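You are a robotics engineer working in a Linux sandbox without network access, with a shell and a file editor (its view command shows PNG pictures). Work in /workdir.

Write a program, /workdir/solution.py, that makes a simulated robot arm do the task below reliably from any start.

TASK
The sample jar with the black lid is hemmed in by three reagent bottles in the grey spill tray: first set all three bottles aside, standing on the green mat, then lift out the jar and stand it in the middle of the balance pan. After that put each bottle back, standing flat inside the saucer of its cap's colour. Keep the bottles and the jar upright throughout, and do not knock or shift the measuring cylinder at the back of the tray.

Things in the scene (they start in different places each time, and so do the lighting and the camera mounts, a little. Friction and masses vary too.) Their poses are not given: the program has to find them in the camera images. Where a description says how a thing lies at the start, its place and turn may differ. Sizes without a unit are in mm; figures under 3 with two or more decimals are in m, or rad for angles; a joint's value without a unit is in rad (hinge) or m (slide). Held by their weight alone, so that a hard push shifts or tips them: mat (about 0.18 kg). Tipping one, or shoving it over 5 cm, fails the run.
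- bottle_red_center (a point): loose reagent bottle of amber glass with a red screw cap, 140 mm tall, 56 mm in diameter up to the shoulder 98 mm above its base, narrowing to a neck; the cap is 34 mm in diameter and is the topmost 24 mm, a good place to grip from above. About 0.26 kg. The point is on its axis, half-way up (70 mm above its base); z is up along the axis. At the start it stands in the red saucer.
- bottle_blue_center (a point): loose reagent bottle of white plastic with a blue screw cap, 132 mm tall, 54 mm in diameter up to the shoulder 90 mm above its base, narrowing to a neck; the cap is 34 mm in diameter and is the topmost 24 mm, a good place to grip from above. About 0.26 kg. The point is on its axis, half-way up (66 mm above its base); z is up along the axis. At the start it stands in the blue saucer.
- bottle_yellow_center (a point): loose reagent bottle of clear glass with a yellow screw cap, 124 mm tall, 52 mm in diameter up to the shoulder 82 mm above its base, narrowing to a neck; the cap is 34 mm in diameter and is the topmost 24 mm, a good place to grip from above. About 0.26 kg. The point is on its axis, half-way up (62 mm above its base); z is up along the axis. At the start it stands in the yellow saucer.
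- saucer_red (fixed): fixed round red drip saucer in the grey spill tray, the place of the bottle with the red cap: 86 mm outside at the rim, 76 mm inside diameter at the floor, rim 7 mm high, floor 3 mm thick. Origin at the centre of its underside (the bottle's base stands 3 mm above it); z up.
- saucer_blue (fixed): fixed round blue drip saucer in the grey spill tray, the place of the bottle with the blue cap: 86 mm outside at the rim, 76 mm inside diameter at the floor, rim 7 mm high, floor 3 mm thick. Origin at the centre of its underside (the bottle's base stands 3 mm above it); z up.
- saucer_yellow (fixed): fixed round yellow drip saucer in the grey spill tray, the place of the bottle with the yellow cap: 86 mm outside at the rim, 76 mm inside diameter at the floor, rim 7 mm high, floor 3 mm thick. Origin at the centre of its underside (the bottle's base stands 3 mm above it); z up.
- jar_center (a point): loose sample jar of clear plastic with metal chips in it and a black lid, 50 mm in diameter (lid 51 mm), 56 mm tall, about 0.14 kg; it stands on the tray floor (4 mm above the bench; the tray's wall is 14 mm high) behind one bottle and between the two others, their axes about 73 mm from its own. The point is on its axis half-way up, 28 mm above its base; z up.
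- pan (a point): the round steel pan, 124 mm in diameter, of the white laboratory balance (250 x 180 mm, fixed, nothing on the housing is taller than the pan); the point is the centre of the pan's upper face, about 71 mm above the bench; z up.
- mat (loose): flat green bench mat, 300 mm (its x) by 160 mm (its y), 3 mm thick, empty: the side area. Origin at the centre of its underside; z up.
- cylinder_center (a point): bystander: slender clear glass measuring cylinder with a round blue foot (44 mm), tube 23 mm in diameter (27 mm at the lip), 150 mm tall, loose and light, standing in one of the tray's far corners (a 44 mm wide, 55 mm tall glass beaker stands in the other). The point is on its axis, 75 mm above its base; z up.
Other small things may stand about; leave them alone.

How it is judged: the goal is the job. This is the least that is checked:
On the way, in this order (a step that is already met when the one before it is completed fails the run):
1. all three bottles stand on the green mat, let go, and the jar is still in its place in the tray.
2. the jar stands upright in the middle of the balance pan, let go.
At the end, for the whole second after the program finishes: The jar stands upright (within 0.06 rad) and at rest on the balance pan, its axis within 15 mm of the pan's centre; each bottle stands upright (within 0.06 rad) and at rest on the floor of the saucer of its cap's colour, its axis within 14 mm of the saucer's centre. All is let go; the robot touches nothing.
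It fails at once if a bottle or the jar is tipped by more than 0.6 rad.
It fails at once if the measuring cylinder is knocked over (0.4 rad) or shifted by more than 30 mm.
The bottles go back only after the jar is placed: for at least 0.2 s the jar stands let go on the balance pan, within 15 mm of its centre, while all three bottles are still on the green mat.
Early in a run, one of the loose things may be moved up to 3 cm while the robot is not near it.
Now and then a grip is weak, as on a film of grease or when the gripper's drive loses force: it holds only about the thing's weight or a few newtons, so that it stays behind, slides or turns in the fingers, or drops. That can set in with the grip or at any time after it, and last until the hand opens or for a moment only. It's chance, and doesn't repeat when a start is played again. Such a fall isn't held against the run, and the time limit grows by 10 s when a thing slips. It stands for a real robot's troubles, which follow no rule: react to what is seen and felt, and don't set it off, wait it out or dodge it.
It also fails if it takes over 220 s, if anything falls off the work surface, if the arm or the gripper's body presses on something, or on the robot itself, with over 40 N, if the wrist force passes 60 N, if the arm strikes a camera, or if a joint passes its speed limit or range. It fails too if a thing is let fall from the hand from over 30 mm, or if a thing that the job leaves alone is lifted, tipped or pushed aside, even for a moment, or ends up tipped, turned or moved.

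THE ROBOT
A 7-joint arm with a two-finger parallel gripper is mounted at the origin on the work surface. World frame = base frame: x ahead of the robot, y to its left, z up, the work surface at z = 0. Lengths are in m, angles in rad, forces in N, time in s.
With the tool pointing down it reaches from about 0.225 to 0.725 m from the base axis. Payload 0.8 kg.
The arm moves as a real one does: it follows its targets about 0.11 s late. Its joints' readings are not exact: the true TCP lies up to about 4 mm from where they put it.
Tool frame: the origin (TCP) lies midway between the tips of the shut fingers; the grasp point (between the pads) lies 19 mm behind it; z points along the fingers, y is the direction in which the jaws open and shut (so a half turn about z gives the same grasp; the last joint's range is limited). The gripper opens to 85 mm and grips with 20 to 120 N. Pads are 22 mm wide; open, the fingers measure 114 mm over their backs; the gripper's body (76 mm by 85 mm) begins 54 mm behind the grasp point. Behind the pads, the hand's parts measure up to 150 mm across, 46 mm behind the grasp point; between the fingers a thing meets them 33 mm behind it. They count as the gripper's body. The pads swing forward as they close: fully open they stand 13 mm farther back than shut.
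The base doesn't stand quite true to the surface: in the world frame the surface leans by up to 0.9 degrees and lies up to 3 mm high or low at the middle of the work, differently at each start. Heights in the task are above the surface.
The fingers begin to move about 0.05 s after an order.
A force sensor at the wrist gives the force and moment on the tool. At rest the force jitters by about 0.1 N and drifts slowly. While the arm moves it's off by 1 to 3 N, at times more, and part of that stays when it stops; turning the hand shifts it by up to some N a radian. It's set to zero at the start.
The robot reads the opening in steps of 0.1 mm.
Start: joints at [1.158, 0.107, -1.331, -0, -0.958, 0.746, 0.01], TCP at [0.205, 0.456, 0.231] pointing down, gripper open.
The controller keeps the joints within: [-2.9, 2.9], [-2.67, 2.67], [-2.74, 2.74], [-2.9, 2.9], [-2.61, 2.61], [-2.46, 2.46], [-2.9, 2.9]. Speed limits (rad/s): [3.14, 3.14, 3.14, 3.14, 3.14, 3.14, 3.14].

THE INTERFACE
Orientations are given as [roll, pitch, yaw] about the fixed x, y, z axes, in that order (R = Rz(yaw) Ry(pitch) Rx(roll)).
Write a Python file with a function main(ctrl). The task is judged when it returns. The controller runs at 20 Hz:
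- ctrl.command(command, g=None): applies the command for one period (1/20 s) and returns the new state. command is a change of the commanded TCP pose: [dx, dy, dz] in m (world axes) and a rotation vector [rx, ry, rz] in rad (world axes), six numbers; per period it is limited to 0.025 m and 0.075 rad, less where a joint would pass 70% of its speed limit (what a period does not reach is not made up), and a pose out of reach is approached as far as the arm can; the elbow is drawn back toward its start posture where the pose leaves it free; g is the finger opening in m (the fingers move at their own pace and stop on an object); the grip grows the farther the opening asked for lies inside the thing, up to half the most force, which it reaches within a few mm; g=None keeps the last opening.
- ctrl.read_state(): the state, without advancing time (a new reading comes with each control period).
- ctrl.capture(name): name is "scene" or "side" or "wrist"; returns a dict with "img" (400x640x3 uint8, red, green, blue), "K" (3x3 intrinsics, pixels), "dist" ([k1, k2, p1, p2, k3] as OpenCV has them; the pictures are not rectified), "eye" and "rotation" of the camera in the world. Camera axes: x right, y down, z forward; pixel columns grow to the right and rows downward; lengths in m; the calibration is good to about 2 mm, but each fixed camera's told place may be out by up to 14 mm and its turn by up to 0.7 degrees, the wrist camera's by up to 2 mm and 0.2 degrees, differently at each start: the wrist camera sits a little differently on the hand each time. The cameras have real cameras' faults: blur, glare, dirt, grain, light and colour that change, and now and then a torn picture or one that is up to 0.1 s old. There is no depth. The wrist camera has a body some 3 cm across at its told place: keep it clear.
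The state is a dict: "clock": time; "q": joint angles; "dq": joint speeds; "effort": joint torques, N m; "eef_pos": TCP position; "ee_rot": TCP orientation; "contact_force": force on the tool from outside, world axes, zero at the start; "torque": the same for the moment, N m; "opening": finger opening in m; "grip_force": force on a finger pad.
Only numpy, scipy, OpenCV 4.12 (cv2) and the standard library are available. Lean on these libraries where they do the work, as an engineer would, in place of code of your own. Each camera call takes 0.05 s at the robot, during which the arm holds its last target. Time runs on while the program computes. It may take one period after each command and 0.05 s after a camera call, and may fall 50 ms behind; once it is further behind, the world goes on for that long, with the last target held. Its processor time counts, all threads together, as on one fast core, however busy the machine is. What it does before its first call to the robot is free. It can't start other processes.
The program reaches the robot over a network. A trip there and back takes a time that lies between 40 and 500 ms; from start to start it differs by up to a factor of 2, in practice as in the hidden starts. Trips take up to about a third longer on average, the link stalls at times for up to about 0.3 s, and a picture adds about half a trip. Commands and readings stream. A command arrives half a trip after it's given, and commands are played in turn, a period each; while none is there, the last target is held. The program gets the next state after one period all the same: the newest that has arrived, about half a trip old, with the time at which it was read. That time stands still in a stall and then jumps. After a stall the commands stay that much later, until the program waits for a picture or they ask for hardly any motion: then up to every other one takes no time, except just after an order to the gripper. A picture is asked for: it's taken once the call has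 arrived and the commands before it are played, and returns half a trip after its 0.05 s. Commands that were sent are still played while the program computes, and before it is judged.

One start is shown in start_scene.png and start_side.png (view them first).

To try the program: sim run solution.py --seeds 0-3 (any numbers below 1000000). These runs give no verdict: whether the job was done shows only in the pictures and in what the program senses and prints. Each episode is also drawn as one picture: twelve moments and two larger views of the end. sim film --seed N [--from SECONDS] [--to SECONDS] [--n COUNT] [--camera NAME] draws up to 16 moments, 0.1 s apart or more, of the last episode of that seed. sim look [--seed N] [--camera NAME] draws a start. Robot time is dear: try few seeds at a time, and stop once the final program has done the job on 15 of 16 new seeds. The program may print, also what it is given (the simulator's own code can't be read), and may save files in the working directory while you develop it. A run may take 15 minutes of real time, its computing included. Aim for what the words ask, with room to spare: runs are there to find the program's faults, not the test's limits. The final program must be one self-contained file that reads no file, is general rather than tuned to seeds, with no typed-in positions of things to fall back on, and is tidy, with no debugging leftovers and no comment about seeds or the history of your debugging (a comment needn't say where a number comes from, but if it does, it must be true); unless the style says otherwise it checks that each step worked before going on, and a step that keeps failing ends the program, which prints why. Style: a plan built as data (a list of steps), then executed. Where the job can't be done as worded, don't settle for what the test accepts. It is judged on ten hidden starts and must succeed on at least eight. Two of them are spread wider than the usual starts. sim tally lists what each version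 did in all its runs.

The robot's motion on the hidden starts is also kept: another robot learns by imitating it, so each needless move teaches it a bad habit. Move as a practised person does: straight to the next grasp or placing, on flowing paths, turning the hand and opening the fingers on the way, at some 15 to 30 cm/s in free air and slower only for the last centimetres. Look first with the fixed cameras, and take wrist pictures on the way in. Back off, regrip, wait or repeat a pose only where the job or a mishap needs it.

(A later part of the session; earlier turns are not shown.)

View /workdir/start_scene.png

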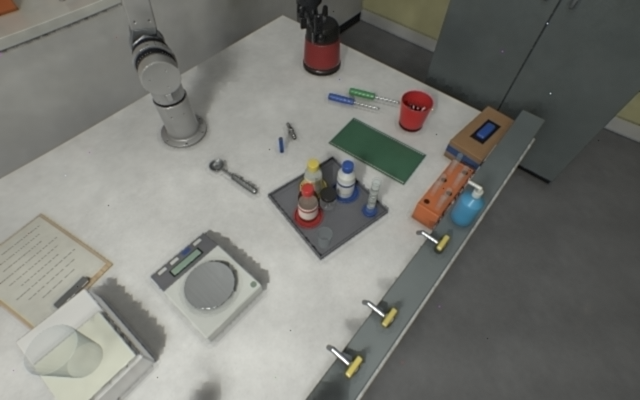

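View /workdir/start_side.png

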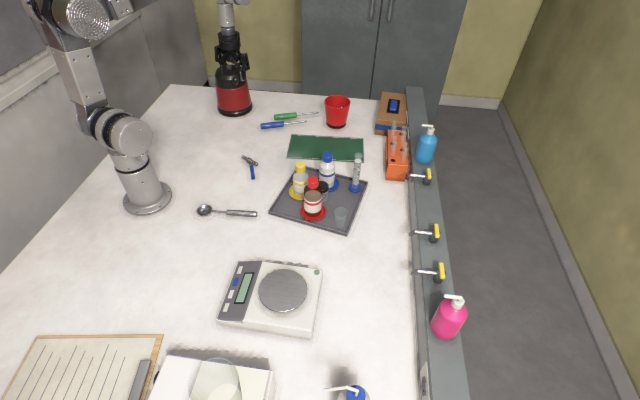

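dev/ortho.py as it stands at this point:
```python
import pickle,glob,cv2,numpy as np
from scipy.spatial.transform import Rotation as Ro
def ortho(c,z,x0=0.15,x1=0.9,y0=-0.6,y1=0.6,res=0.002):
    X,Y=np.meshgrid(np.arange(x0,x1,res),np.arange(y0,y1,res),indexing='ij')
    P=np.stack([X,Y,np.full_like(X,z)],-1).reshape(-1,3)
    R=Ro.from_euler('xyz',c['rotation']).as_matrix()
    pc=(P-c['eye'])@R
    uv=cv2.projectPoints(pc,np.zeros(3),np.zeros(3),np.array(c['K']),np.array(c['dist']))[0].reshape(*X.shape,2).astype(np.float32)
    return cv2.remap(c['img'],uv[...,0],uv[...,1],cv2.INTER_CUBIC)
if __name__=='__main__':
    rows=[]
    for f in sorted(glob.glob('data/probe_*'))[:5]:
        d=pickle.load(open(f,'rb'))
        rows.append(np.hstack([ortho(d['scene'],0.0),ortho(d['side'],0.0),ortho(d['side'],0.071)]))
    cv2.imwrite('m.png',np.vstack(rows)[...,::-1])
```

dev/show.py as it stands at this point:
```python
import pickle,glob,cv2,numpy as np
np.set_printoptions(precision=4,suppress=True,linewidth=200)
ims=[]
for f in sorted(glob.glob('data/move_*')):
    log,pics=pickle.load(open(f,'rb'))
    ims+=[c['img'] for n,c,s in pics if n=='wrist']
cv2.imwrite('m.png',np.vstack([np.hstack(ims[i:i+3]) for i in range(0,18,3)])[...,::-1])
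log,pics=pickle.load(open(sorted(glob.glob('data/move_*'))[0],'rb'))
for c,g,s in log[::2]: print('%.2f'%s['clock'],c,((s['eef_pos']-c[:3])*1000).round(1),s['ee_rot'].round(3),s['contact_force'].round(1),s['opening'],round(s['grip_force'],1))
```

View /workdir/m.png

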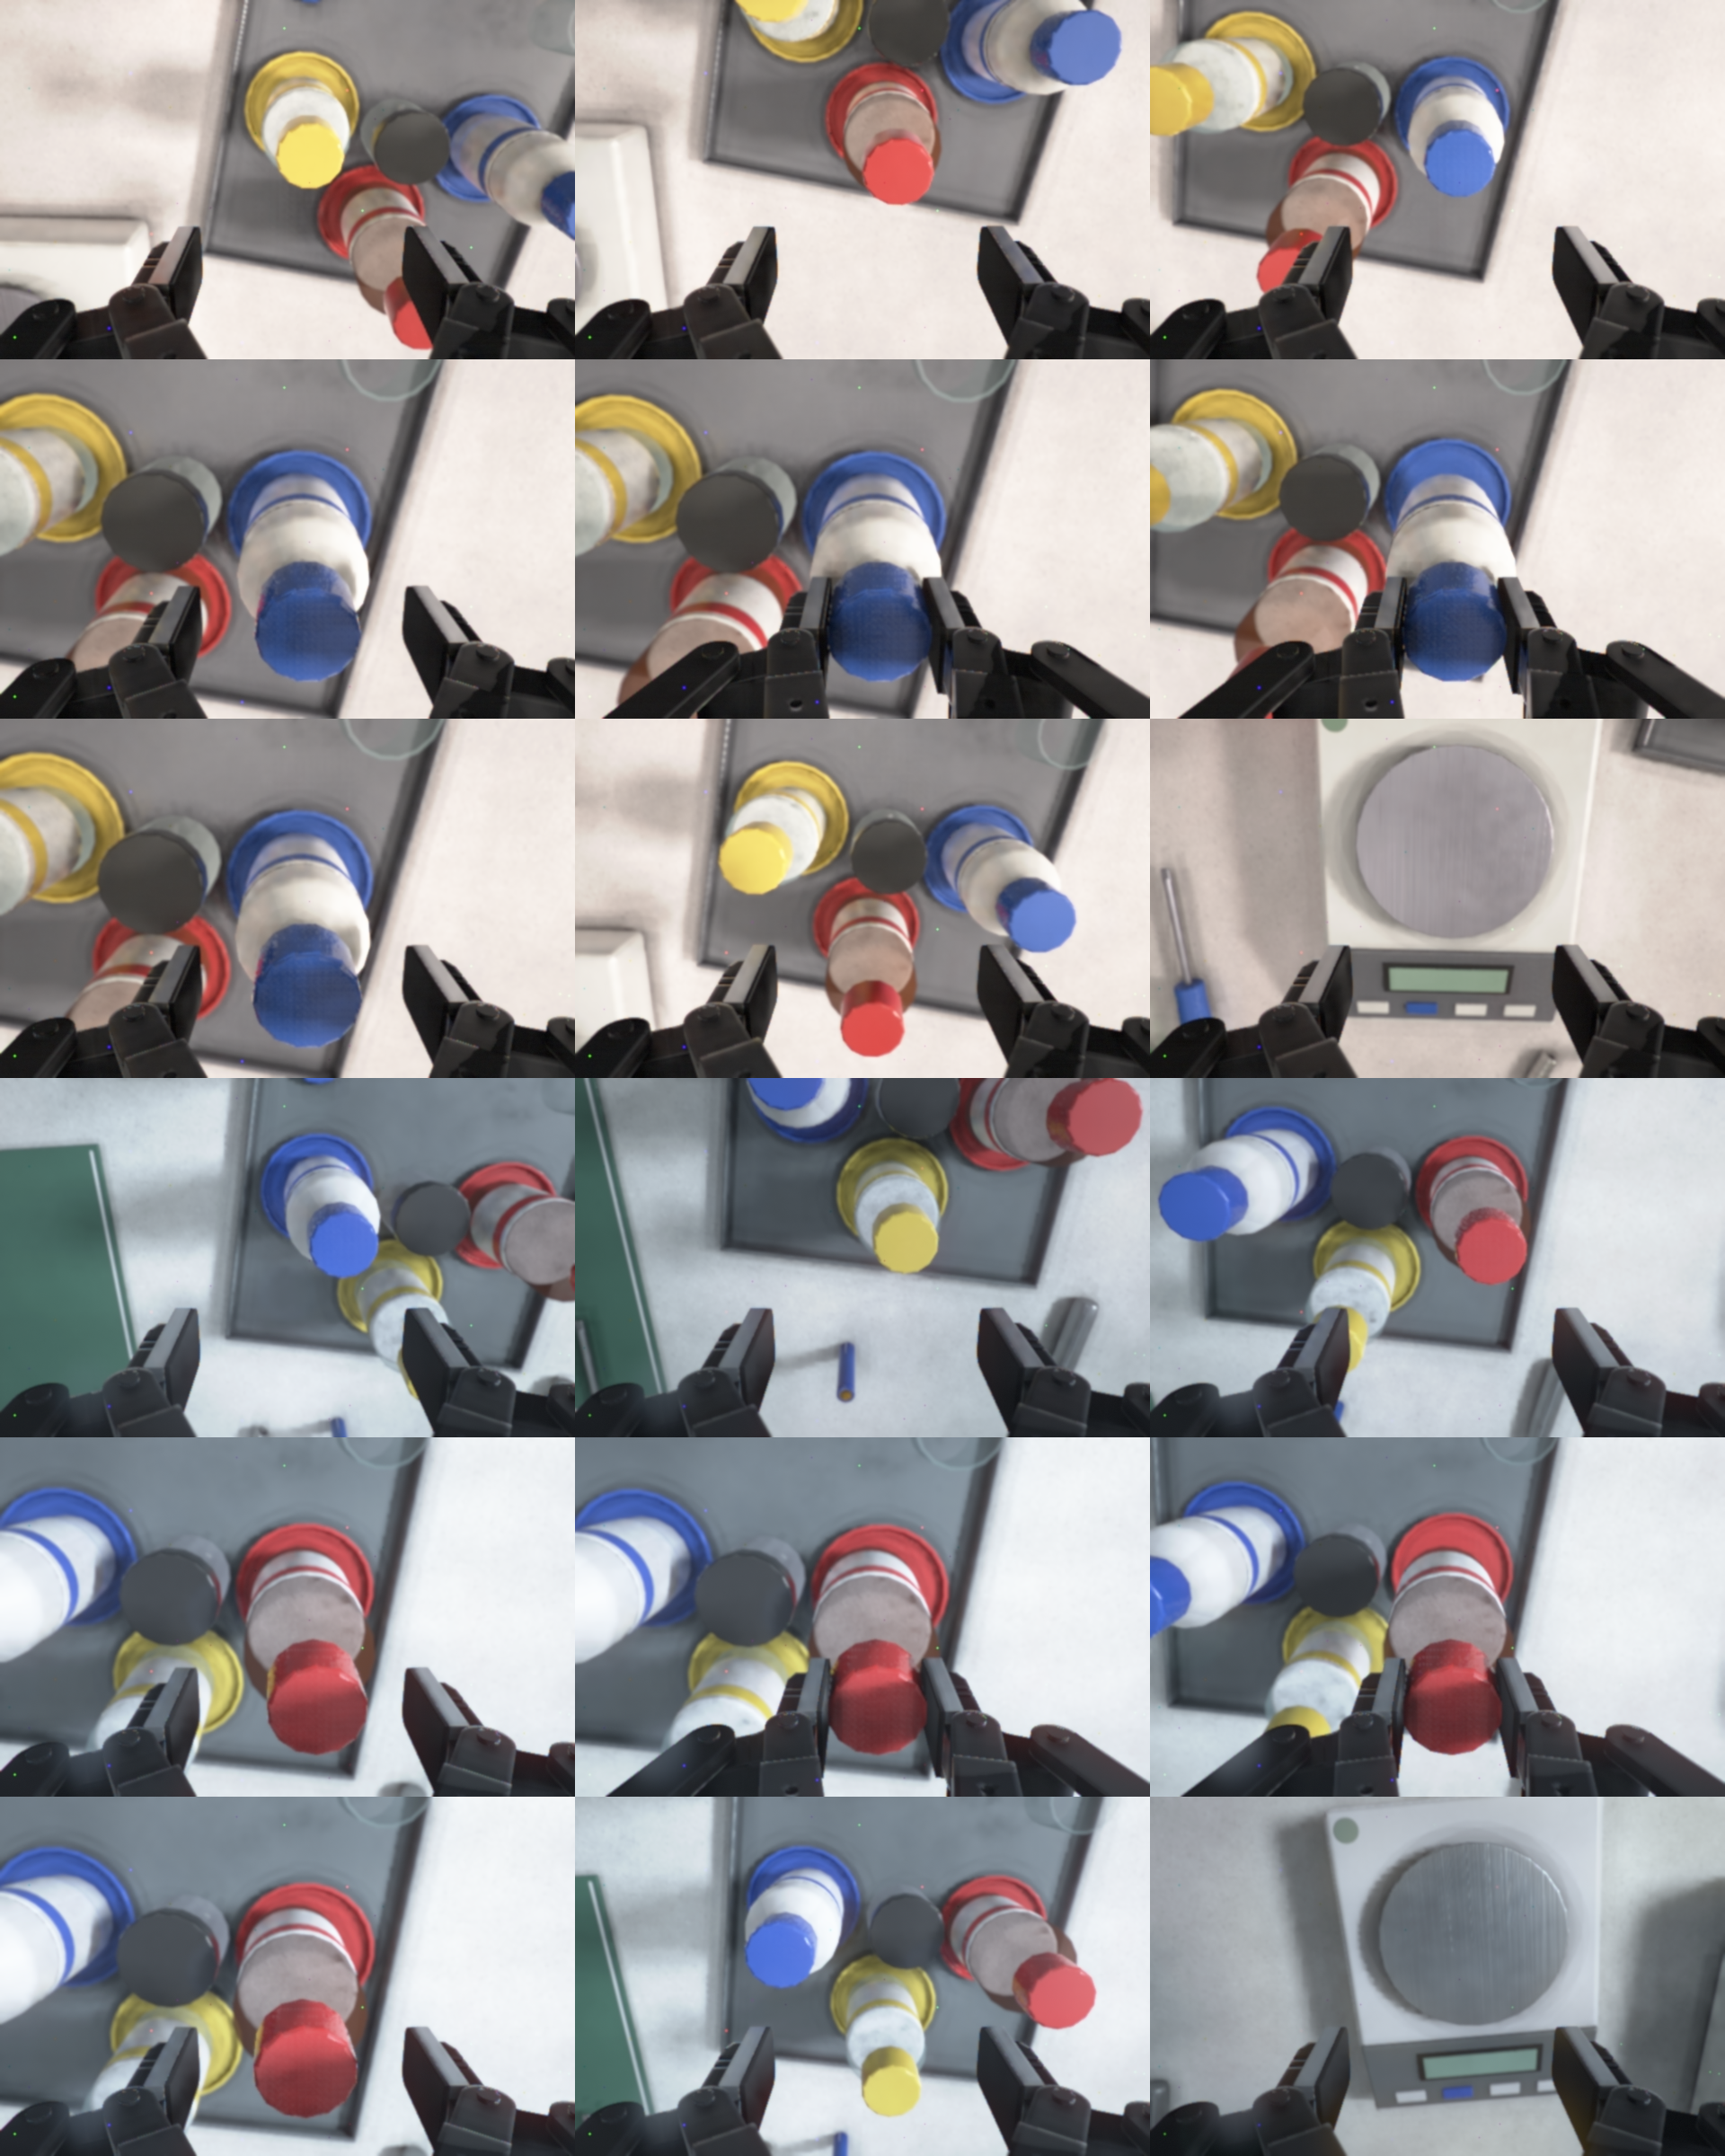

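```bash
cd /workdir; cat > solution.py <<'E'
"""Free the sample jar from its three bottles, stand it on the balance, put the bottles back.

The fixed cameras give a rough layout, from which the plan (a list of transfers) is built.
Each transfer is refined with a wrist picture before the grasp and before the placing, is set
down by feel, and is checked with a wrist picture while the fingers open.
"""
import itertools
from dataclasses import dataclass

import cv2
import numpy as np
from scipy import ndimage, optimize
from scipy.spatial.transform import Rotation

cv2.setNumThreads(1)

# Sizes of the things (m).
BOTTLES = {"red": (0.140, 0.028), "blue": (0.132, 0.027), "yellow": (0.124, 0.026)}  # height, radius
JAR_HEIGHT, JAR_RADIUS = 0.056, 0.0255
FORMATION = np.array([0.103, 0.103, 0.146])  # distances between the bottles around the jar
TRAY_FLOOR, SAUCER_FLOOR, SAUCER_RIM = 0.004, 0.007, 0.011
PAN_HEIGHT = 0.071
MAT_HALF, MAT_TOP = np.array([0.150, 0.080]), 0.003
CYLINDER_RADIUS, CYLINDER_TOP = 0.014, 0.154
BEAKER_RADIUS, BEAKER_TOP = 0.022, 0.059

# Motion.
PERIOD = 0.05
SPEED, CARRY_SPEED, NEAR_SPEED, TOUCH_SPEED = 0.30, 0.25, 0.16, 0.015
ACCEL = 0.75
TURN_SPEED = 0.9
REACH = 0.70  # farthest spot chosen on the mat
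TRAVEL_HEIGHT = 0.19  # empty fingertips pass over everything in the tray
LIFT = 0.042  # clears the tray wall even if the thing has slid to the fingertips
TOUCH_FORCE, BUMP_FORCE = 4.0, 25.0
ATTEMPTS = 4

UP = np.array([0.0, 0.0, 1.0])


class Failure(Exception):
    """The job cannot go on."""


class Mishap(Exception):
    """One attempt at a step went wrong; the step may be tried again."""


def at(xy, z):
    return np.array([xy[0], xy[1], z], float)


def gap(a, b):
    """Horizontal distance."""
    return float(np.hypot(a[0] - b[0], a[1] - b[1]))


def turn(angle):
    c, s = np.cos(angle), np.sin(angle)
    return np.array([[c, -s], [s, c]])


# ---------------------------------------------------------------- pictures

class Grid:
    """A horizontal raster of the bench, first index along x."""

    def __init__(self, centre, half, step):
        self.step = step
        counts = np.ceil(np.broadcast_to(half, 2) / step).astype(int)
        axes = [c + step * np.arange(-n, n + 1) for c, n in zip(centre, counts)]
        self.xy = np.stack(np.meshgrid(*axes, indexing="ij"), -1)

    def offsets(self, radius):
        return Grid((0, 0), radius, self.step).xy

    def ring_mean(self, layer, inner, outer):
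        distance = np.linalg.norm(self.offsets(outer), axis=-1)
        kernel = ((distance >= inner) & (distance <= outer)).astype(np.float32)
        return cv2.filter2D(layer, -1, kernel / kernel.sum())

    def roundness(self, image, seen, radius):
        """How well the edges in a top view line up with a circle around each cell (-1 to 1)."""
        grey = cv2.GaussianBlur(np.log(image.mean(-1) + 0.05), (0, 0), 0.8)
        gx, gy = cv2.Sobel(grey, -1, 0, 1) / 8, cv2.Sobel(grey, -1, 1, 0) / 8
        weight = seen / (np.hypot(gx, gy) + 0.015) ** 2
        x, y = np.moveaxis(self.offsets(radius + 3 * self.step), -1, 0)
        distance = np.hypot(x, y) + 1e-9
        band = np.exp(-0.5 * ((distance - radius) / (0.8 * self.step)) ** 2)
        band /= band.sum() * distance ** 2
        return (cv2.filter2D((gx * gx - gy * gy) * weight, -1, band * (x * x - y * y))
                + cv2.filter2D(2 * gx * gy * weight, -1, band * 2 * x * y))

    def peaks(self, score, count):
        """The highest local maxima as (score, xy)."""
        tops = ndimage.maximum_filter(score, int(0.04 / self.step))
        cells = np.argwhere((score == tops) & (score > 1e-3))
        cells = cells[np.argsort(-score[tuple(cells.T)])[:count]]
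        return [(float(score[i, j]), self.xy[i, j]) for i, j in cells]

    def best(self, score):
        cell = np.unravel_index(np.argmax(score), score.shape)
        return float(score[cell]), self.xy[cell]


class Picture:
    """A white-balanced camera picture with its geometry and a mask of what is not hidden."""

    def __init__(self, shot):
        self.K, self.dist = np.array(shot["K"], float), np.array(shot["dist"], float)
        self.eye = np.array(shot["eye"], float)
        self.R = Rotation.from_euler("xyz", shot["rotation"]).as_matrix()
        image = cv2.GaussianBlur(shot["img"].astype(np.float32), (0, 0), 0.7)
        pixels = image[::6, ::6].reshape(-1, 3)
        value = pixels.max(1)
        grey = pixels[(value >= np.median(value)) & (pixels.min(1) >= 0.7 * value)]
        white = np.median(grey, axis=0) if len(grey) > 200 else np.full(3, np.percentile(value, 75))
        self.image = image / np.maximum(white, 1).astype(np.float32)
        self.clear = np.ones(image.shape[:2], np.uint8)

    def project(self, points):
        """Pixels of world points (cv2.projectPoints is too slow for whole rasters)."""
        local = (points - self.eye) @ self.R
        x, y = np.moveaxis(local[..., :2] / np.maximum(local[..., 2:], 0.01), -1, 0)
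        k1, k2, p1, p2, k3 = self.dist
        r2 = np.minimum(x * x + y * y, 1.5)
        radial = 1 + r2 * (k1 + r2 * (k2 + r2 * k3))
        u = x * radial + 2 * p1 * x * y + p2 * (r2 + 2 * x * x)
        v = y * radial + 2 * p2 * x * y + p1 * (r2 + 2 * y * y)
        return np.stack([u, v], -1) * np.diag(self.K)[:2] + self.K[:2, 2]

    def sample(self, points):
        """Colours at a 2-D array of world points, and which of them are in view."""
        pixels = self.project(points).astype(np.float32)
        colours = cv2.remap(self.image, pixels, None, cv2.INTER_LINEAR, borderMode=cv2.BORDER_REPLICATE)
        return colours, cv2.remap(self.clear, pixels, None, cv2.INTER_NEAREST).astype(np.float32)

    def top_view(self, grid, z):
        return self.sample(np.dstack([grid.xy, np.full(grid.xy.shape[:2], z)]))

    def hide(self, points):
        """Mask whatever lies behind the convex hull of the points."""
        cv2.fillConvexPoly(self.clear, cv2.convexHull(self.project(points).astype(np.int32)), 0)

    def hide_column(self, base, radius, height):
        angles = np.linspace(0, 2 * np.pi, 16, endpoint=False)
        ring = base + radius * np.stack([np.cos(angles), np.sin(angles), 0 * angles], -1)
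        self.hide(np.vstack([ring, ring + height * UP]))

    def hide_fingers(self, state):
        tool = Rotation.from_euler("xyz", state["ee_rot"])
        pad = state["opening"] / 2
        tip = [(0.014, pad - 0.001, 0.002), (0.014, pad + 0.011, 0.002)]
        joint = [(0.016, pad - 0.001, -0.045), (0.016, pad + 0.022, -0.040)]
        knuckle = [(0.022, 0.075, -0.060), (0.022, pad, -0.075)]
        for part, side in itertools.product((tip + joint, joint + knuckle), (-1, 1)):
            corners = [(face * x, side * y, z) for x, y, z in part for face in (-1, 1)]
            self.hide(tool.apply(corners) + state["eef_pos"])


def tint(image, colour):
    """How strongly and purely each pixel shows the colour; 0 for grey."""
    r, g, b = np.moveaxis(image, -1, 0)
    if colour == "red":
        lead = r - np.maximum(g, b) - np.abs(g - b)
    elif colour == "yellow":
        lead = np.minimum(r, g) - b - np.abs(r - g)
    elif colour == "green":
        lead = g - np.maximum(r, b)
    else:
        lead = b - np.maximum(r, g)
    return lead / (np.maximum(np.maximum(r, g), b) + 0.05)


def paint(image, colour):
    """The tint as a soft mask."""
    low, high = (0.04, 0.12) if colour == "green" else (0.08, 0.30)
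    return np.clip((tint(image, colour) - low) / (high - low), 0, 1)


# ---------------------------------------------------------------- round things in wrist pictures

@dataclass(frozen=True)
class Disc:
    """A short upright cylinder; without a colour it is told by its edges alone."""
    radius: float
    depth: float
    colour: str | None = None


LID = Disc(0.0253, 0.010)
PAN = Disc(0.062, 0.0)


def cap_of(colour):
    return Disc(0.0169, 0.024, colour)


def saucer_of(colour):
    return Disc(0.043, 0.0, colour)


def spot_disc(picture, disc, guess, window):
    """Score and rough place of the best match within the window around the guess."""
    grid = Grid(guess[:2], window + 1.6 * disc.radius, 0.002 if disc.colour else 0.0015)
    if disc.colour:
        image, seen = picture.top_view(grid, guess[2] - disc.depth / 2)
        layer = paint(image, disc.colour) * seen
        inner = 0.75 * disc.radius if disc.depth == 0 else 0
        score = (grid.ring_mean(layer, inner, 0.95 * disc.radius)
                 - grid.ring_mean(layer, 1.1 * disc.radius + disc.depth / 4, 1.4 * disc.radius + disc.depth / 4))
    else:
        score = grid.roundness(*picture.top_view(grid, guess[2]), disc.radius)
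    return grid.best(score - (np.linalg.norm(grid.xy - guess[:2], axis=-1) > window))


def trace_outline(picture, disc, top, radius, span):
    """Edge points near the disc's outline, each put on the level of the rim it belongs to."""
    angles = np.linspace(0, 2 * np.pi, 72, endpoint=False)
    rays = np.stack([np.cos(angles), np.sin(angles), 0 * angles], -1)
    lower_rim = rays @ (picture.eye - top) > radius
    centres = top - disc.depth * lower_rim[:, None] * UP
    step = 0.6 * np.linalg.norm(picture.eye - top) / picture.K[0, 0]
    count = int(span / step) + 4
    radii = radius + step * np.arange(-count, count + 1)
    colours, seen = picture.sample(centres[:, None] + radii[:, None] * rays[:, None])
    strength = np.linalg.norm(ndimage.gaussian_filter1d(colours, 1.5, axis=1, order=1), axis=-1)[:, 4:-4]
    if disc.colour:
        cue = tint(colours, disc.colour)
        strength *= ndimage.uniform_filter1d(np.clip(cue[:, :-8] - cue[:, 8:], 0, 0.2), 3, axis=1)
    else:
        strength /= colours.mean(-1)[:, 4:-4] + 0.3
    peak = strength.argmax(1)
    in_view = ndimage.minimum_filter1d(seen, 7, axis=1)[np.arange(len(rays)), peak + 4] > 0
    found = in_view & (peak > 0) & (peak < strength.shape[1] - 1) & (strength.max(1) > 2e-4)
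    return (centres + radii[peak + 4, None] * rays)[found, :2], int(in_view.sum())


def fit_disc(picture, disc, top):
    """Centre of the disc's top face on the given level, and the height its apparent size implies."""
    top, radius = top.copy(), disc.radius
    for span in (0.005, 0.0025):
        points, in_view = trace_outline(picture, disc, top, radius, span)
        if len(points) < 20:
            return None
        fit = optimize.least_squares(lambda p: np.linalg.norm(points - p[:2], axis=1) - p[2],
                                     [top[0], top[1], radius], loss="cauchy", f_scale=0.0004, max_nfev=20)
        top[:2], radius = fit.x[:2], fit.x[2]
    agreeing = np.sum(np.abs(fit.fun) < 0.0008)
    if agreeing < max(22, 0.5 * in_view) or abs(radius / disc.radius - 1) > 0.2:
        return None
    return top, picture.eye + (top - picture.eye) * disc.radius / radius


def find_disc(picture, disc, guess, window, trust):
    """Centre of the disc's top face, or None. `trust` weighs its apparent size against the guessed height."""
    score, xy = spot_disc(picture, disc, guess, window)
    fit = fit_disc(picture, disc, at(xy, guess[2])) if score > 0.15 else None
    if fit is None:
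        return None
    on_level, by_size = fit
    rise = abs(by_size[2] - on_level[2])
    if rise > 0.008:
        if trust < 0.5 and rise > 0.02:
            return None
        if trust >= 0.5:
            fit = fit_disc(picture, disc, by_size)
            return None if fit is None else fit[1]
    return on_level + trust * (by_size - on_level)


# ---------------------------------------------------------------- the layout from the fixed cameras

BENCH = Grid((0.53, 0.0), (0.33, 0.62), 0.003)


def survey_bottles(picture):
    """Score and places of the three caps that best form the ring around the jar."""
    floor, _ = picture.top_view(BENCH, SAUCER_RIM)
    candidates = []
    for colour, (height, _) in BOTTLES.items():
        layer = paint(picture.top_view(BENCH, height - 0.005)[0], colour)
        cap = BENCH.ring_mean(layer, 0, 0.015)
        saucer = BENCH.ring_mean(paint(floor, colour), 0.030, 0.043)
        candidates.append(BENCH.peaks(cap * (1 + 0.7 * saucer) - BENCH.ring_mean(layer, 0.024, 0.036), 5))

    def merit(trio):
        sides = np.sort([gap(a[1], b[1]) for a, b in itertools.combinations(trio, 2)])
        return sum(score for score, _ in trio) - np.maximum(np.abs(sides - FORMATION) - 0.015, 0).sum() / 0.04

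    trio = max(itertools.product(*candidates), key=merit, default=None)
    return (0.0, None) if trio is None else (merit(trio), np.array([xy for _, xy in trio]))


def fit_mat(picture, centre, angle, window):
    """The mat's centre and heading near a guess; what the picture leaves open stays as guessed."""
    grid = Grid(centre, window + 0.175, 0.004)
    image, seen = picture.top_view(grid, MAT_TOP)
    green = cv2.morphologyEx(paint(image, "green"), cv2.MORPH_CLOSE, np.ones((3, 3)))
    evidence = (2 * green - 1) * seen
    shift = np.linalg.norm(grid.xy - centre, axis=-1)
    fits = []
    for twist in np.linspace(-0.2, 0.2, 9):
        inside = np.all(np.abs(grid.offsets(0.17) @ turn(angle + twist)) <= MAT_HALF, axis=-1)
        score = cv2.filter2D(evidence, -1, (inside / inside.sum()).astype(np.float32))
        fits.append((*grid.best(score - 0.2 * shift - 0.02 * abs(twist) - (shift > window)), angle + twist))
    return max(fits, key=lambda fit: fit[0])


def survey_mat(picture):
    green = (paint(picture.top_view(BENCH, MAT_TOP)[0], "green") > 0.5).astype(np.uint8)
    labels, count = ndimage.label(cv2.morphologyEx(green, cv2.MORPH_OPEN, np.ones((5, 5))))
    if count == 0:
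        return 0.0, None, None
    cells = BENCH.xy[labels == 1 + np.argmax(np.bincount(labels.ravel())[1:])]
    axis = np.linalg.eigh(np.cov(cells.T))[1][:, 1]
    return fit_mat(picture, cells.mean(0), np.arctan2(axis[1] * np.sign(axis[0]), abs(axis[0])), 0.04)


def survey_pan(views, tray, mat):
    """The circle of the pan's size that the cameras agree on, away from the tray and the mat."""
    allowed = ((np.linalg.norm(BENCH.xy - tray, axis=-1) > 0.15) & (np.linalg.norm(BENCH.xy - mat, axis=-1) > 0.15)
               & (np.linalg.norm(BENCH.xy, axis=-1) < REACH + 0.05))
    scores = [BENCH.roundness(*view.top_view(BENCH, PAN_HEIGHT), PAN.radius) * allowed for view in views]
    score, xy = BENCH.best(np.mean([ndimage.maximum_filter(s, 11) + 0.1 * s for s in scores], axis=0))
    near = np.linalg.norm(BENCH.xy - xy, axis=-1) < 0.03
    return score, np.mean([BENCH.best(s * near)[1] for s in scores], axis=0)


def survey_cylinder(views, jar, heading):
    """The cylinder's blue foot, behind the row of the jar and the two side bottles."""
    grid = Grid(jar, 0.22, 0.003)
    local = (grid.xy - jar) @ turn(heading)
    corner = (local[..., 0] > 0.06) & (local[..., 0] < 0.16) & (np.abs(local[..., 1]) < 0.14)
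    layer = np.mean([paint(view.top_view(grid, TRAY_FLOOR + 0.004)[0], "blue") for view in views], axis=0)
    return grid.best((grid.ring_mean(layer, 0, 0.020) - grid.ring_mean(layer, 0.028, 0.038)) * corner)


def mat_room(views, mats):
    """A raster in the mat's frame, with each cell's distance to the edge or to anything lying on the mat."""
    grid = Grid((0, 0), MAT_HALF, 0.003)
    to_edge = np.min(MAT_HALF - np.abs(grid.xy), axis=-1)
    covered = to_edge > 0.018
    for view, (_, centre, angle) in zip(views, mats):
        xy = grid.xy @ turn(angle).T + centre
        green = tint(view.sample(np.dstack([xy, np.full(to_edge.shape, MAT_TOP)]))[0], "green")
        covered &= ndimage.binary_dilation((green < 0.5 * np.median(green)) & (to_edge > 0.018), iterations=3)
    to_thing = ndimage.distance_transform_edt(~covered) * grid.step if covered.any() else np.inf
    return grid, np.minimum(to_edge, to_thing)


@dataclass
class Thing:
    """A bottle or the jar; `base` is the centre of its underside, as last seen."""
    name: str
    height: float
    radius: float
    top_disc: Disc
    grasp_depth: float  # of the fingertips below its top
    opening: float  # of the fingers on the way to it
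    base: np.ndarray

    @property
    def top(self):
        return self.base + self.height * UP

    @property
    def width(self):
        return 2 * self.top_disc.radius


class Layout:
    """Where everything is believed to be."""

    def __init__(self, pictures):
        seen = [(picture, survey_bottles(picture), survey_mat(picture)) for picture in pictures]
        seen = [(picture, caps, mat) for picture, (score, caps), mat in seen if score > 2.0 and mat[0] > 0.4]
        if not seen:
            raise Mishap("the fixed cameras do not show the three bottles and the mat")
        views, all_caps, mats = zip(*seen)
        caps = np.mean(all_caps, axis=0)
        if np.abs(all_caps - caps).max() > 0.03:
            raise Mishap("the fixed cameras disagree about the bottles")
        for view, own in zip(views, all_caps):
            view.eye[:2] += (caps - own).mean(0)
        mats = [(score, centre + (caps - own).mean(0), angle) for (score, centre, angle), own in zip(mats, all_caps)]

        front = int(np.argmax([gap(*np.delete(caps, i, axis=0)) for i in range(3)]))
        jar = np.delete(caps, front, axis=0).mean(0)
        ahead = jar - caps[front]
        self.heading = float(np.arctan2(ahead[1], ahead[0]))
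        self.jar = Thing("jar", JAR_HEIGHT, JAR_RADIUS, LID, 0.033, 0.080, at(jar, TRAY_FLOOR))
        self.bottles = [Thing(f"{colour} bottle", height, radius, cap_of(colour), 0.027, 0.064, at(xy, SAUCER_FLOOR))
                        for (colour, (height, radius)), xy in zip(BOTTLES.items(), caps)]
        self.saucers = {bottle.top_disc.colour: bottle.base.copy() for bottle in self.bottles}

        self.mat = at(np.mean([centre for _, centre, _ in mats], axis=0), MAT_TOP)
        self.mat_angle = mats[0][2]
        self.mat_grid, self.mat_room = mat_room(views, mats)

        score, pan = survey_pan(views, jar, self.mat[:2])
        if score < 0.2:
            raise Mishap("the fixed cameras do not show the balance pan")
        self.pan = at(pan, PAN_HEIGHT)

        score, foot = survey_cylinder(views, jar, self.heading)
        if score < 0.15:
            raise Mishap("the fixed cameras do not show the measuring cylinder")
        self.cylinder = at(foot, TRAY_FLOOR)
        self.beaker = at(jar + turn(self.heading) @ ((foot - jar) @ turn(self.heading) * (1, -1)), TRAY_FLOOR)
        self.anchored = False

    @property
    def things(self):
        return [*self.bottles, self.jar]

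    def anchor(self, shift):
        """Take out the fixed cameras' error, as measured with the wrist camera."""
        for place in (*(thing.base for thing in self.things), *self.saucers.values(),
                      self.mat, self.pan, self.cylinder, self.beaker):
            place += shift
        self.anchored = True

    def on_mat(self, slot):
        return self.mat + at(turn(self.mat_angle) @ slot, 0)

    def obstacles(self, moved, places=None):
        """Rows of x, y, radius, top and wanted gap for all but the moved thing."""
        rows = [(*(places or {}).get(thing.name, thing.base)[:2], thing.radius, thing.top[2], 0.028)
                for thing in self.things if thing is not moved]
        rows.append((*self.cylinder[:2], CYLINDER_RADIUS, CYLINDER_TOP, 0.07 if moved is self.jar else 0.05))
        if moved is not self.jar:
            rows.append((*self.beaker[:2], BEAKER_RADIUS, BEAKER_TOP, 0.04))
            rows.append((*self.pan[:2], 0.09, PAN_HEIGHT, 0.04))
        return np.array(rows)


# ---------------------------------------------------------------- the plan

@dataclass
class Transfer:
    """One step of the plan: stand a thing on the mat (at a slot in its frame), the pan or its saucer."""
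    thing: Thing
    target: str
    slot: np.ndarray | None = None

    def __str__(self):
        return f"{self.thing.name} to the {self.target}"

    def goal(self, layout):
        if self.target == "mat":
            return layout.on_mat(self.slot)
        return layout.pan if self.target == "pan" else layout.saucers[self.thing.top_disc.colour]


def bezier(controls, count):
    t = np.linspace(0, 1, count)[:, None]
    return np.hstack([(1 - t) ** 3, 3 * t * (1 - t) ** 2, 3 * t * t * (1 - t), t ** 3]) @ controls


def find_route(start, end, radius, obstacles):
    """Cost, points and the tops grazed by the best short, smooth curve round the obstacles."""
    start, end = start[:2], end[:2]
    chord = end - start
    leave = [k * turn(a) @ chord for a in np.radians(np.arange(-120, 121, 15)) for k in (0.2, 0.33, 0.5)]
    arrive = [0.33 * turn(a) @ chord for a in np.radians(np.arange(-90, 91, 15))]
    controls = np.array([(start, start + a, end - b, end) for a in leave for b in arrive])
    curves = bezier(controls, 24) @ (1, 1j)
    gaps = np.abs(curves[..., None] - obstacles[:, :2] @ (1, 1j)) - obstacles[:, 2] - radius
    pieces = np.abs(np.diff(curves, axis=1))
    crowding = (np.maximum(1 - gaps / obstacles[:, 4], 0) ** 2).sum(-1)
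    bending = (np.abs(np.diff(curves, 2, axis=1)) ** 2).sum(1)
    costs = (pieces * (1 + 12 * (crowding[:, 1:] + crowding[:, :-1]))).sum(1) + 30 * bending
    best = np.argmin(costs)
    grazed = gaps[best].min(0) < np.minimum(0.008, np.minimum(gaps[best, 0], gaps[best, -1]) - 0.001)
    return costs[best], bezier(controls[best], 80), obstacles[grazed, 3]


def choose_slots(layout):
    """A row of three spots on the mat: clear of edges and clutter, in reach, and near the tray."""
    def merit(row):
        cells = (row - layout.mat_grid.xy[0, 0]) / layout.mat_grid.step
        room = ndimage.map_coordinates(layout.mat_room, cells.T, order=1).min()
        spots = [layout.on_mat(slot) for slot in row]
        beyond = max(max(gap(spot, (0, 0)) for spot in spots) - REACH, 0)
        carry = np.mean([gap(spot, layout.jar.base) for spot in spots])
        return min(room, 0.062) + 0.8 * gap(row[0], row[1]) - 0.1 * carry - 3 * beyond

    offsets = np.arange(-0.05, 0.051, 0.01)
    return max((np.array([(along + k * pitch, across) for k in (-1, 0, 1)])
                for along in offsets for across in offsets[2:-2] for pitch in (0.072, 0.082)), key=merit)


def build_plan(layout):
    """Bottles out from the mat's side, the jar to the pan, bottles back in the opposite order."""
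    bottles = sorted(layout.bottles, key=lambda bottle: gap(bottle.base, layout.mat))

    def effort(slots):
        places, total = {}, 0.0
        for bottle, slot in zip(bottles, slots):
            spot = layout.on_mat(slot)
            total += find_route(bottle.base, spot, bottle.radius, layout.obstacles(bottle, places))[0]
            places[bottle.name] = spot
        return total

    row = choose_slots(layout)
    slots = min((row, row[::-1]), key=effort)
    return ([Transfer(bottle, "mat", slot) for bottle, slot in zip(bottles, slots)]
            + [Transfer(layout.jar, "pan")]
            + [Transfer(bottle, "saucer") for bottle in reversed(bottles)])


# ---------------------------------------------------------------- the arm

def ease(distance, speed, accel=ACCEL):
    """Progress from 0 to 1, one value per period, with smooth ramps up to the speed and down."""
    distance = abs(distance)
    speed = max(min(speed, np.sqrt(distance * accel)), 1e-6)
    ramp = np.hanning(max(round(speed / accel / PERIOD), 2) + 2)[1:-1]
    rate = np.convolve(np.ones(max(int(np.ceil(distance / speed / PERIOD)), 1)), ramp)
    return np.cumsum(rate) / rate.sum()


def delayed(progress, start, count):
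    """The progress begun at a later period and held to the given length."""
    return np.concatenate([np.zeros(start), progress, np.ones(count - start - len(progress))])


class Arm:
    """Streams smooth paths to the controller, with the tool pointing down."""

    def __init__(self, ctrl):
        self.ctrl = ctrl
        self.state = ctrl.read_state()
        self.position = np.array(self.state["eef_pos"], float)  # where the commands so far lead
        self.yaw = float(self.state["ee_rot"][2])
        self.rest_force = np.array(self.state["contact_force"], float)
        self.held = None

    def step(self, position=None, yaw=None, opening=None):
        position = self.position if position is None else position
        yaw = self.yaw if yaw is None else yaw
        self.state = self.ctrl.command([*(position - self.position), 0.0, 0.0, yaw - self.yaw], opening)
        self.position, self.yaw = np.array(position), yaw

    @property
    def push(self):
        """Outside force on the tool since it last stood still."""
        return np.asarray(self.state["contact_force"]) - self.rest_force

    @property
    def lost(self):
        return self.held is not None and self.state["opening"] < self.held.width - 0.006

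    def follow(self, path, yaws=None, opening=None):
        """Stream a path; brake and report if the load is lost or the hand bumps into something."""
        for index, position in enumerate(path):
            before = self.position
            self.step(position, None if yaws is None else yaws[index], opening)
            if np.linalg.norm(self.push) > BUMP_FORCE:
                self.step(self.position + np.clip(self.state["eef_pos"] - self.position, -0.014, 0.014))
                raise Mishap("the hand bumped into something")
            if self.lost:
                self.held.base[:2] = self.state["eef_pos"][:2]
                velocity = self.position - before
                for share in (0.8, 0.6, 0.4, 0.2):
                    self.step(self.position + share * velocity * (1, 1, velocity[2] > 0))
                raise Mishap(f"the {self.held.name} slipped out of the fingers")

    def move(self, target, speed):
        offset = target - self.position
        self.follow(self.position + ease(np.linalg.norm(offset), speed)[:, None] * offset)

    def descend(self, target):
        """Down to the target, with the sideways correction done early."""
        offset = target - self.position
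        across, down = ease(np.hypot(*offset[:2]), NEAR_SPEED), ease(offset[2], NEAR_SPEED)
        start = max(len(across) - len(down) // 2 - 2, 0)
        count = max(len(across), start + len(down))
        self.follow(self.position + np.outer(delayed(across, 0, count), offset * (1, 1, 0))
                    + np.outer(delayed(down, start, count), offset * UP))

    def arch(self, route, clear, summit, end_height, speed, yaw=None, opening=None):
        """Rise to the summit, setting off along the route once above `clear`, and sink on arrival."""
        start_height, yaw = self.position[2], self.yaw if yaw is None else yaw
        lengths = np.concatenate([[0], np.cumsum(np.linalg.norm(np.diff(route, axis=0), axis=1))])
        speed = min(speed, TURN_SPEED * (lengths[-1] + 0.01) / max(abs(yaw - self.yaw), 1e-6))
        rise, along, sink = ease(summit - start_height, speed), ease(lengths[-1], speed), ease(end_height - summit, speed)
        above = start_height + rise * (summit - start_height) >= min(clear, summit) - 1e-6
        set_off = max(int(np.argmax(above)) - 2, 0) if start_height < clear else 0
        arriving = set_off + int(np.argmax((1 - along) * lengths[-1] < 0.05))
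        sink_at = max(arriving, len(rise) - 2) if summit - end_height > 1e-6 else 0
        count = max(len(rise), set_off + len(along), sink_at + len(sink))
        along = delayed(along, set_off, count)
        heights = (start_height + delayed(rise, 0, count) * (summit - start_height)
                   + delayed(sink, sink_at, count) * (end_height - summit))
        xy = [np.interp(along * lengths[-1], lengths, column) for column in route.T]
        self.follow(np.column_stack([*xy, heights]), self.yaw + along * (yaw - self.yaw), opening)

    def picture(self):
        picture = Picture(self.ctrl.capture("wrist"))
        self.state = self.ctrl.read_state()
        picture.hide_fingers(self.state)
        return picture

    def look(self):
        """A wrist picture at the end of a free move; the stop also re-zeroes position and force."""
        for _ in range(3):
            self.step()
        picture = self.picture()
        error = self.state["eef_pos"] - self.position
        if np.abs(self.state["dq"]).max() < 0.08:
            self.position = self.position + error * (1.0 if np.linalg.norm(error) > 0.004 else 0.5)
        self.rest_force = np.array(self.state["contact_force"], float)
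        return picture

    def grip(self, thing):
        for _ in range(30):
            self.step(opening=thing.width - 0.012)
            if self.state["grip_force"] > 15 or self.state["opening"] < thing.width - 0.008:
                break
        if abs(self.state["opening"] - thing.width) > 0.005:
            raise Mishap(f"the fingers closed to {self.state['opening'] * 1000:.0f} mm, not on the {thing.name}")
        self.held = thing

    def touch_down(self, lowest):
        """Creep down until the load is borne; False if nothing is felt down to the lowest height."""
        idle = 0
        while idle < 10:
            if self.push[2] > TOUCH_FORCE:
                return True
            floor = max(lowest, self.state["eef_pos"][2] - 0.007)
            height = min(max(self.position[2] - TOUCH_SPEED * PERIOD, floor), self.position[2])
            idle = idle + 1 if self.position[2] - height < 1e-4 else 0
            self.follow([at(self.position, height)])
        return False

    def release(self, thing):
        """Take the pressure off and open; returns a picture of the thing standing free."""
        self.held = None
        relief = np.clip(self.state["eef_pos"][2] - self.position[2], 0, 0.008)
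        for share in (0.5, 0.5, 0.0, 0.0):
            self.step(self.position + share * relief * UP, opening=thing.opening)
        return self.picture()


# ---------------------------------------------------------------- carrying out the plan

class Job:
    def __init__(self, ctrl):
        self.ctrl = ctrl
        self.arm = Arm(ctrl)
        self.layout = None
        self.mat_in_use = False

    def survey(self):
        self.layout = Layout([Picture(self.ctrl.capture(name)) for name in ("scene", "side")])

    def hover(self, thing):
        """Bring the open hand over the thing, in one arch."""
        arm = self.arm
        height = max(thing.top[2] + 0.035, 0.15)
        near = gap(arm.position, thing.base) < 0.04
        summit = max(height, arm.position[2] if near else TRAVEL_HEIGHT)
        below = [other.top[2] for other in self.layout.things if gap(other.base, arm.position) < 0.06]
        arm.arch(np.array([arm.position[:2], thing.base[:2]]), max(below, default=0.0) + 0.012, summit, height,
                 SPEED, self.layout.heading, thing.opening)

    def observe_tray(self, picture, thing):
        """Update the things and saucers around the one about to be picked."""
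        layout = self.layout
        for other in layout.things:
            if other is not thing and gap(other.base, thing.base) < 0.12:
                top = find_disc(picture, other.top_disc, other.top, 0.035, 0.0)
                if top is not None:
                    other.base[:2] = top[:2]
        if thing is layout.jar:
            picture.hide_column(thing.base, thing.radius + 0.002, thing.height)
            for colour, saucer in layout.saucers.items():
                rim = find_disc(picture, saucer_of(colour), saucer + (SAUCER_RIM - SAUCER_FLOOR) * UP, 0.035, 0.0)
                if rim is not None:
                    saucer[:2] = rim[:2]

    def sight(self, thing, astray):
        """Hover over the thing and measure it. One that has gone astray may stand on any level."""
        layout = self.layout
        self.hover(thing)
        picture = self.arm.look()
        top = find_disc(picture, thing.top_disc, thing.top, 0.055, 0.7 if thing is not layout.jar or astray else 0.3)
        if top is None:
            for level in (TRAY_FLOOR, PAN_HEIGHT / 2, PAN_HEIGHT) if thing is layout.jar else (TRAY_FLOOR,):
                if top is None:
                    top = find_disc(picture, thing.top_disc, at(thing.base, level + thing.height), 0.13, 1.0)
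        if top is None:
            raise Mishap(f"the {thing.name} is not to be seen standing where it was expected")
        if not layout.anchored:
            colour = thing.top_disc.colour
            rim = find_disc(picture, saucer_of(colour), at(thing.base, SAUCER_RIM + top[2] - thing.top[2]), 0.045, 0.0)
            layout.anchor(at(top if rim is None else rim, top[2]) - thing.top)
        thing.base[:] = top - thing.height * UP
        return picture

    def pick(self, step, astray):
        arm, thing = self.arm, step.thing
        picture = self.sight(thing, astray)
        if gap(thing.base, arm.position) > 0.05:
            picture = self.sight(thing, astray)
        if step.target != "saucer":
            self.observe_tray(picture, thing)
        arm.descend(thing.top - thing.grasp_depth * UP)
        arm.grip(thing)
        if step.target == "mat" and not astray:
            self.layout.saucers[thing.top_disc.colour][2] = thing.base[2]

    def carry(self, step):
        """Lift the thing just clear and take it round the others to above its goal."""
        arm, thing, goal = self.arm, step.thing, step.goal(self.layout)
        hang = thing.height - thing.grasp_depth
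        height = max(thing.base[2], goal[2]) + LIFT
        obstacles = self.layout.obstacles(thing)
        _, route, grazed = find_route(arm.position, goal, thing.radius, obstacles[obstacles[:, 3] > height - LIFT])
        summit = max([height, *(grazed + LIFT)])
        clear = max([thing.base[2], *grazed]) + thing.grasp_depth + 0.005
        if step.target == "pan":
            clear = max(clear, goal[2] - 0.015)
        arm.arch(route, clear + hang, summit + hang, goal[2] + LIFT + hang, CARRY_SPEED)

    def aim(self, step):
        """From a picture above the goal: the thing's base relative to the TCP, and the goal itself."""
        arm, layout, thing = self.arm, self.layout, step.thing
        picture = arm.look()
        tcp = np.array(arm.state["eef_pos"])
        top = find_disc(picture, thing.top_disc, tcp + thing.grasp_depth * UP, 0.014, 0.5)
        if top is None:
            top = tcp + thing.grasp_depth * UP
        base = top - thing.height * UP
        picture.hide_column(base, thing.radius + 0.003, thing.height)
        if step.target == "pan":
            pan = find_disc(picture, PAN, layout.pan, 0.045, 0.45)
            if pan is not None:
                layout.pan[:] = pan
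        elif step.target == "mat" and not self.mat_in_use:
            score, centre, angle = fit_mat(picture, layout.mat[:2], layout.mat_angle, 0.05)
            if score > 0.05:
                layout.mat[:2], layout.mat_angle = centre, angle
        return base - tcp, step.goal(layout)

    def place(self, step):
        arm, layout, thing = self.arm, self.layout, step.thing
        offset, goal = self.aim(step)
        level_known = step.target == "saucer" or (step.target == "mat" and self.mat_in_use)
        doubt = 0.004 if level_known else 0.007
        thing.base[:] = goal
        arm.descend(goal - offset + doubt * UP)
        if arm.touch_down(goal[2] - offset[2] - doubt - 0.006):
            thing.base[2] = arm.state["eef_pos"][2] + offset[2]
            if step.target == "mat":
                layout.mat[2], self.mat_in_use = thing.base[2], True
        top = find_disc(arm.release(thing), thing.top_disc, thing.top, 0.025, 0.0)
        if top is not None:
            thing.base[:2] = top[:2]
        return top is not None

    def in_place(self, step):
        goal = step.goal(self.layout)
        allowed = {"mat": 0.018, "pan": 0.008, "saucer": 0.0055}[step.target]
        return gap(step.thing.base, goal) < allowed and abs(step.thing.base[2] - goal[2]) < 0.015

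    def let_go(self, thing):
        """After a mishap: set down what is still held, and open the hand."""
        arm = self.arm
        if arm.held is not None and not arm.lost:
            thing.base[:2] = arm.position[:2]
            arm.touch_down(thing.height - thing.grasp_depth - 0.01)
        arm.release(thing)

    def transfer(self, step):
        thing = step.thing
        for attempt in range(ATTEMPTS):
            try:
                self.pick(step, astray=attempt > 0)
                self.carry(step)
                if not self.place(step):
                    self.sight(thing, astray=True)
                if self.in_place(step):
                    return
                raise Mishap(f"the {thing.name} does not stand where it should")
            except Mishap as mishap:
                print(f"{step}: {mishap}")
                if self.arm.held is not None:
                    self.let_go(thing)
        raise Failure(f"{step} failed {ATTEMPTS} times")

    def run(self):
        for _ in range(ATTEMPTS):
            try:
                self.survey()
                break
            except Mishap as mishap:
                print(f"survey: {mishap}")
        else:
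            raise Failure("the layout could not be made out")
        for step in build_plan(self.layout):
            self.transfer(step)
            print(f"{self.arm.state['clock']:5.1f} s  {step}: done")
        self.arm.move(at(self.arm.position, TRAVEL_HEIGHT), SPEED)


def main(ctrl):
    try:
        Job(ctrl).run()
        print("Job done.")
    except (Failure, Mishap) as failure:
        print(f"Stopped: {failure}.")
E
cat > dev/t_layout.py <<'E'
import sys,glob,pickle,time; sys.path.insert(0,'.'); sys.path.insert(0,'dev')
from solution import *
from ortho import ortho
np.set_printoptions(precision=3,suppress=True,linewidth=200)
ims=[]
for f in sorted(glob.glob('data/probe_*')):
    d=pickle.load(open(f,'rb')); t=time.time()
    L=Layout([Picture(d[n]) for n in('scene','side')]); t1=time.time(); P=build_plan(L); t2=time.time()
    print(round(L.heading,2),L.jar.base[:2],'cyl',(L.cylinder-L.jar.base)[:2]@turn(L.heading),L.mat,round(L.mat_angle,2),L.pan,round(t1-t,2),round(t2-t1,2),[s.slot for s in P[:3]])
    im=np.ascontiguousarray(ortho(d['scene'],0)[...,::-1]); px=lambda p:(int((p[1]+.6)/.002),int((p[0]-.15)/.002))
    for o in L.obstacles(None): cv2.circle(im,px(o),int(o[2]/.002),(0,255,255),1)
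    for s in P:
        ob=L.obstacles(s.thing); g=s.goal(L)
        c,r,gr=find_route(s.thing.base,g,s.thing.radius,ob[ob[:,3]>max(g[2],.007)])
        if len(gr): print('graze',s,gr)
        cv2.polylines(im,[np.array([px(p) for p in r])],False,(255,0,255) if s.target!='saucer' else (255,255,0),1); cv2.circle(im,px(g),14,(255,255,255),1)
        s.thing.base[:]=g
    ims.append(im)
ims+=[ims[0]*0]*2
cv2.imwrite('m.png',np.vstack([np.hstack(ims[i:i+3]) for i in range(0,12,3)]))
E
python3 dev/t_layout.py | sed 's/array//g'
cat > dev/t_wrist.py <<'E'
import sys,glob,pickle,time; sys.path.insert(0,'.')
from solution import *
np.set_printoptions(precision=1,suppress=True,linewidth=200)
ims=[]
for f in sorted(glob.glob('data/move_*')):
    log,pics=pickle.load(open(f,'rb'))
    L=Layout([Picture(p[1]) for p in pics[:2]])
    for n,c,s in pics[2:]:
        p=Picture(c); p.hide_fingers(s)
        print('cam in tool',Rotation.from_euler('xyz',s['ee_rot']).inv().apply(p.eye-s['eef_pos'])*1000,'dq',np.abs(s['dq']).max().round(3),'tcp',s['eef_pos']*1000)
        for name,d,g in [(t.name,t.top_disc,t.top) for t in L.things]+[('s'+k,saucer_of(k),at(v,.011)) for k,v in L.saucers.items()]+[('pan',PAN,L.pan)]:
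            t=time.time(); sc,xy=spot_disc(p,d,g,.045); r=fit_disc(p,d,at(xy,g[2])) if sc>.15 else None
            if sc>.15: print('    %-14s'%name,round(sc,2),None if r is None else (r[0]*1000,r[1]*1000),round(time.time()-t,3))
        im=c['img'].copy(); im[p.clear==0,1]+=60; ims.append(im)
cv2.imwrite('m2.png',np.vstack([np.hstack(ims[i:i+3]) for i in range(0,6,3)])[...,::-1])
E
python3 dev/t_wrist.py | sed 's/array//g'
```

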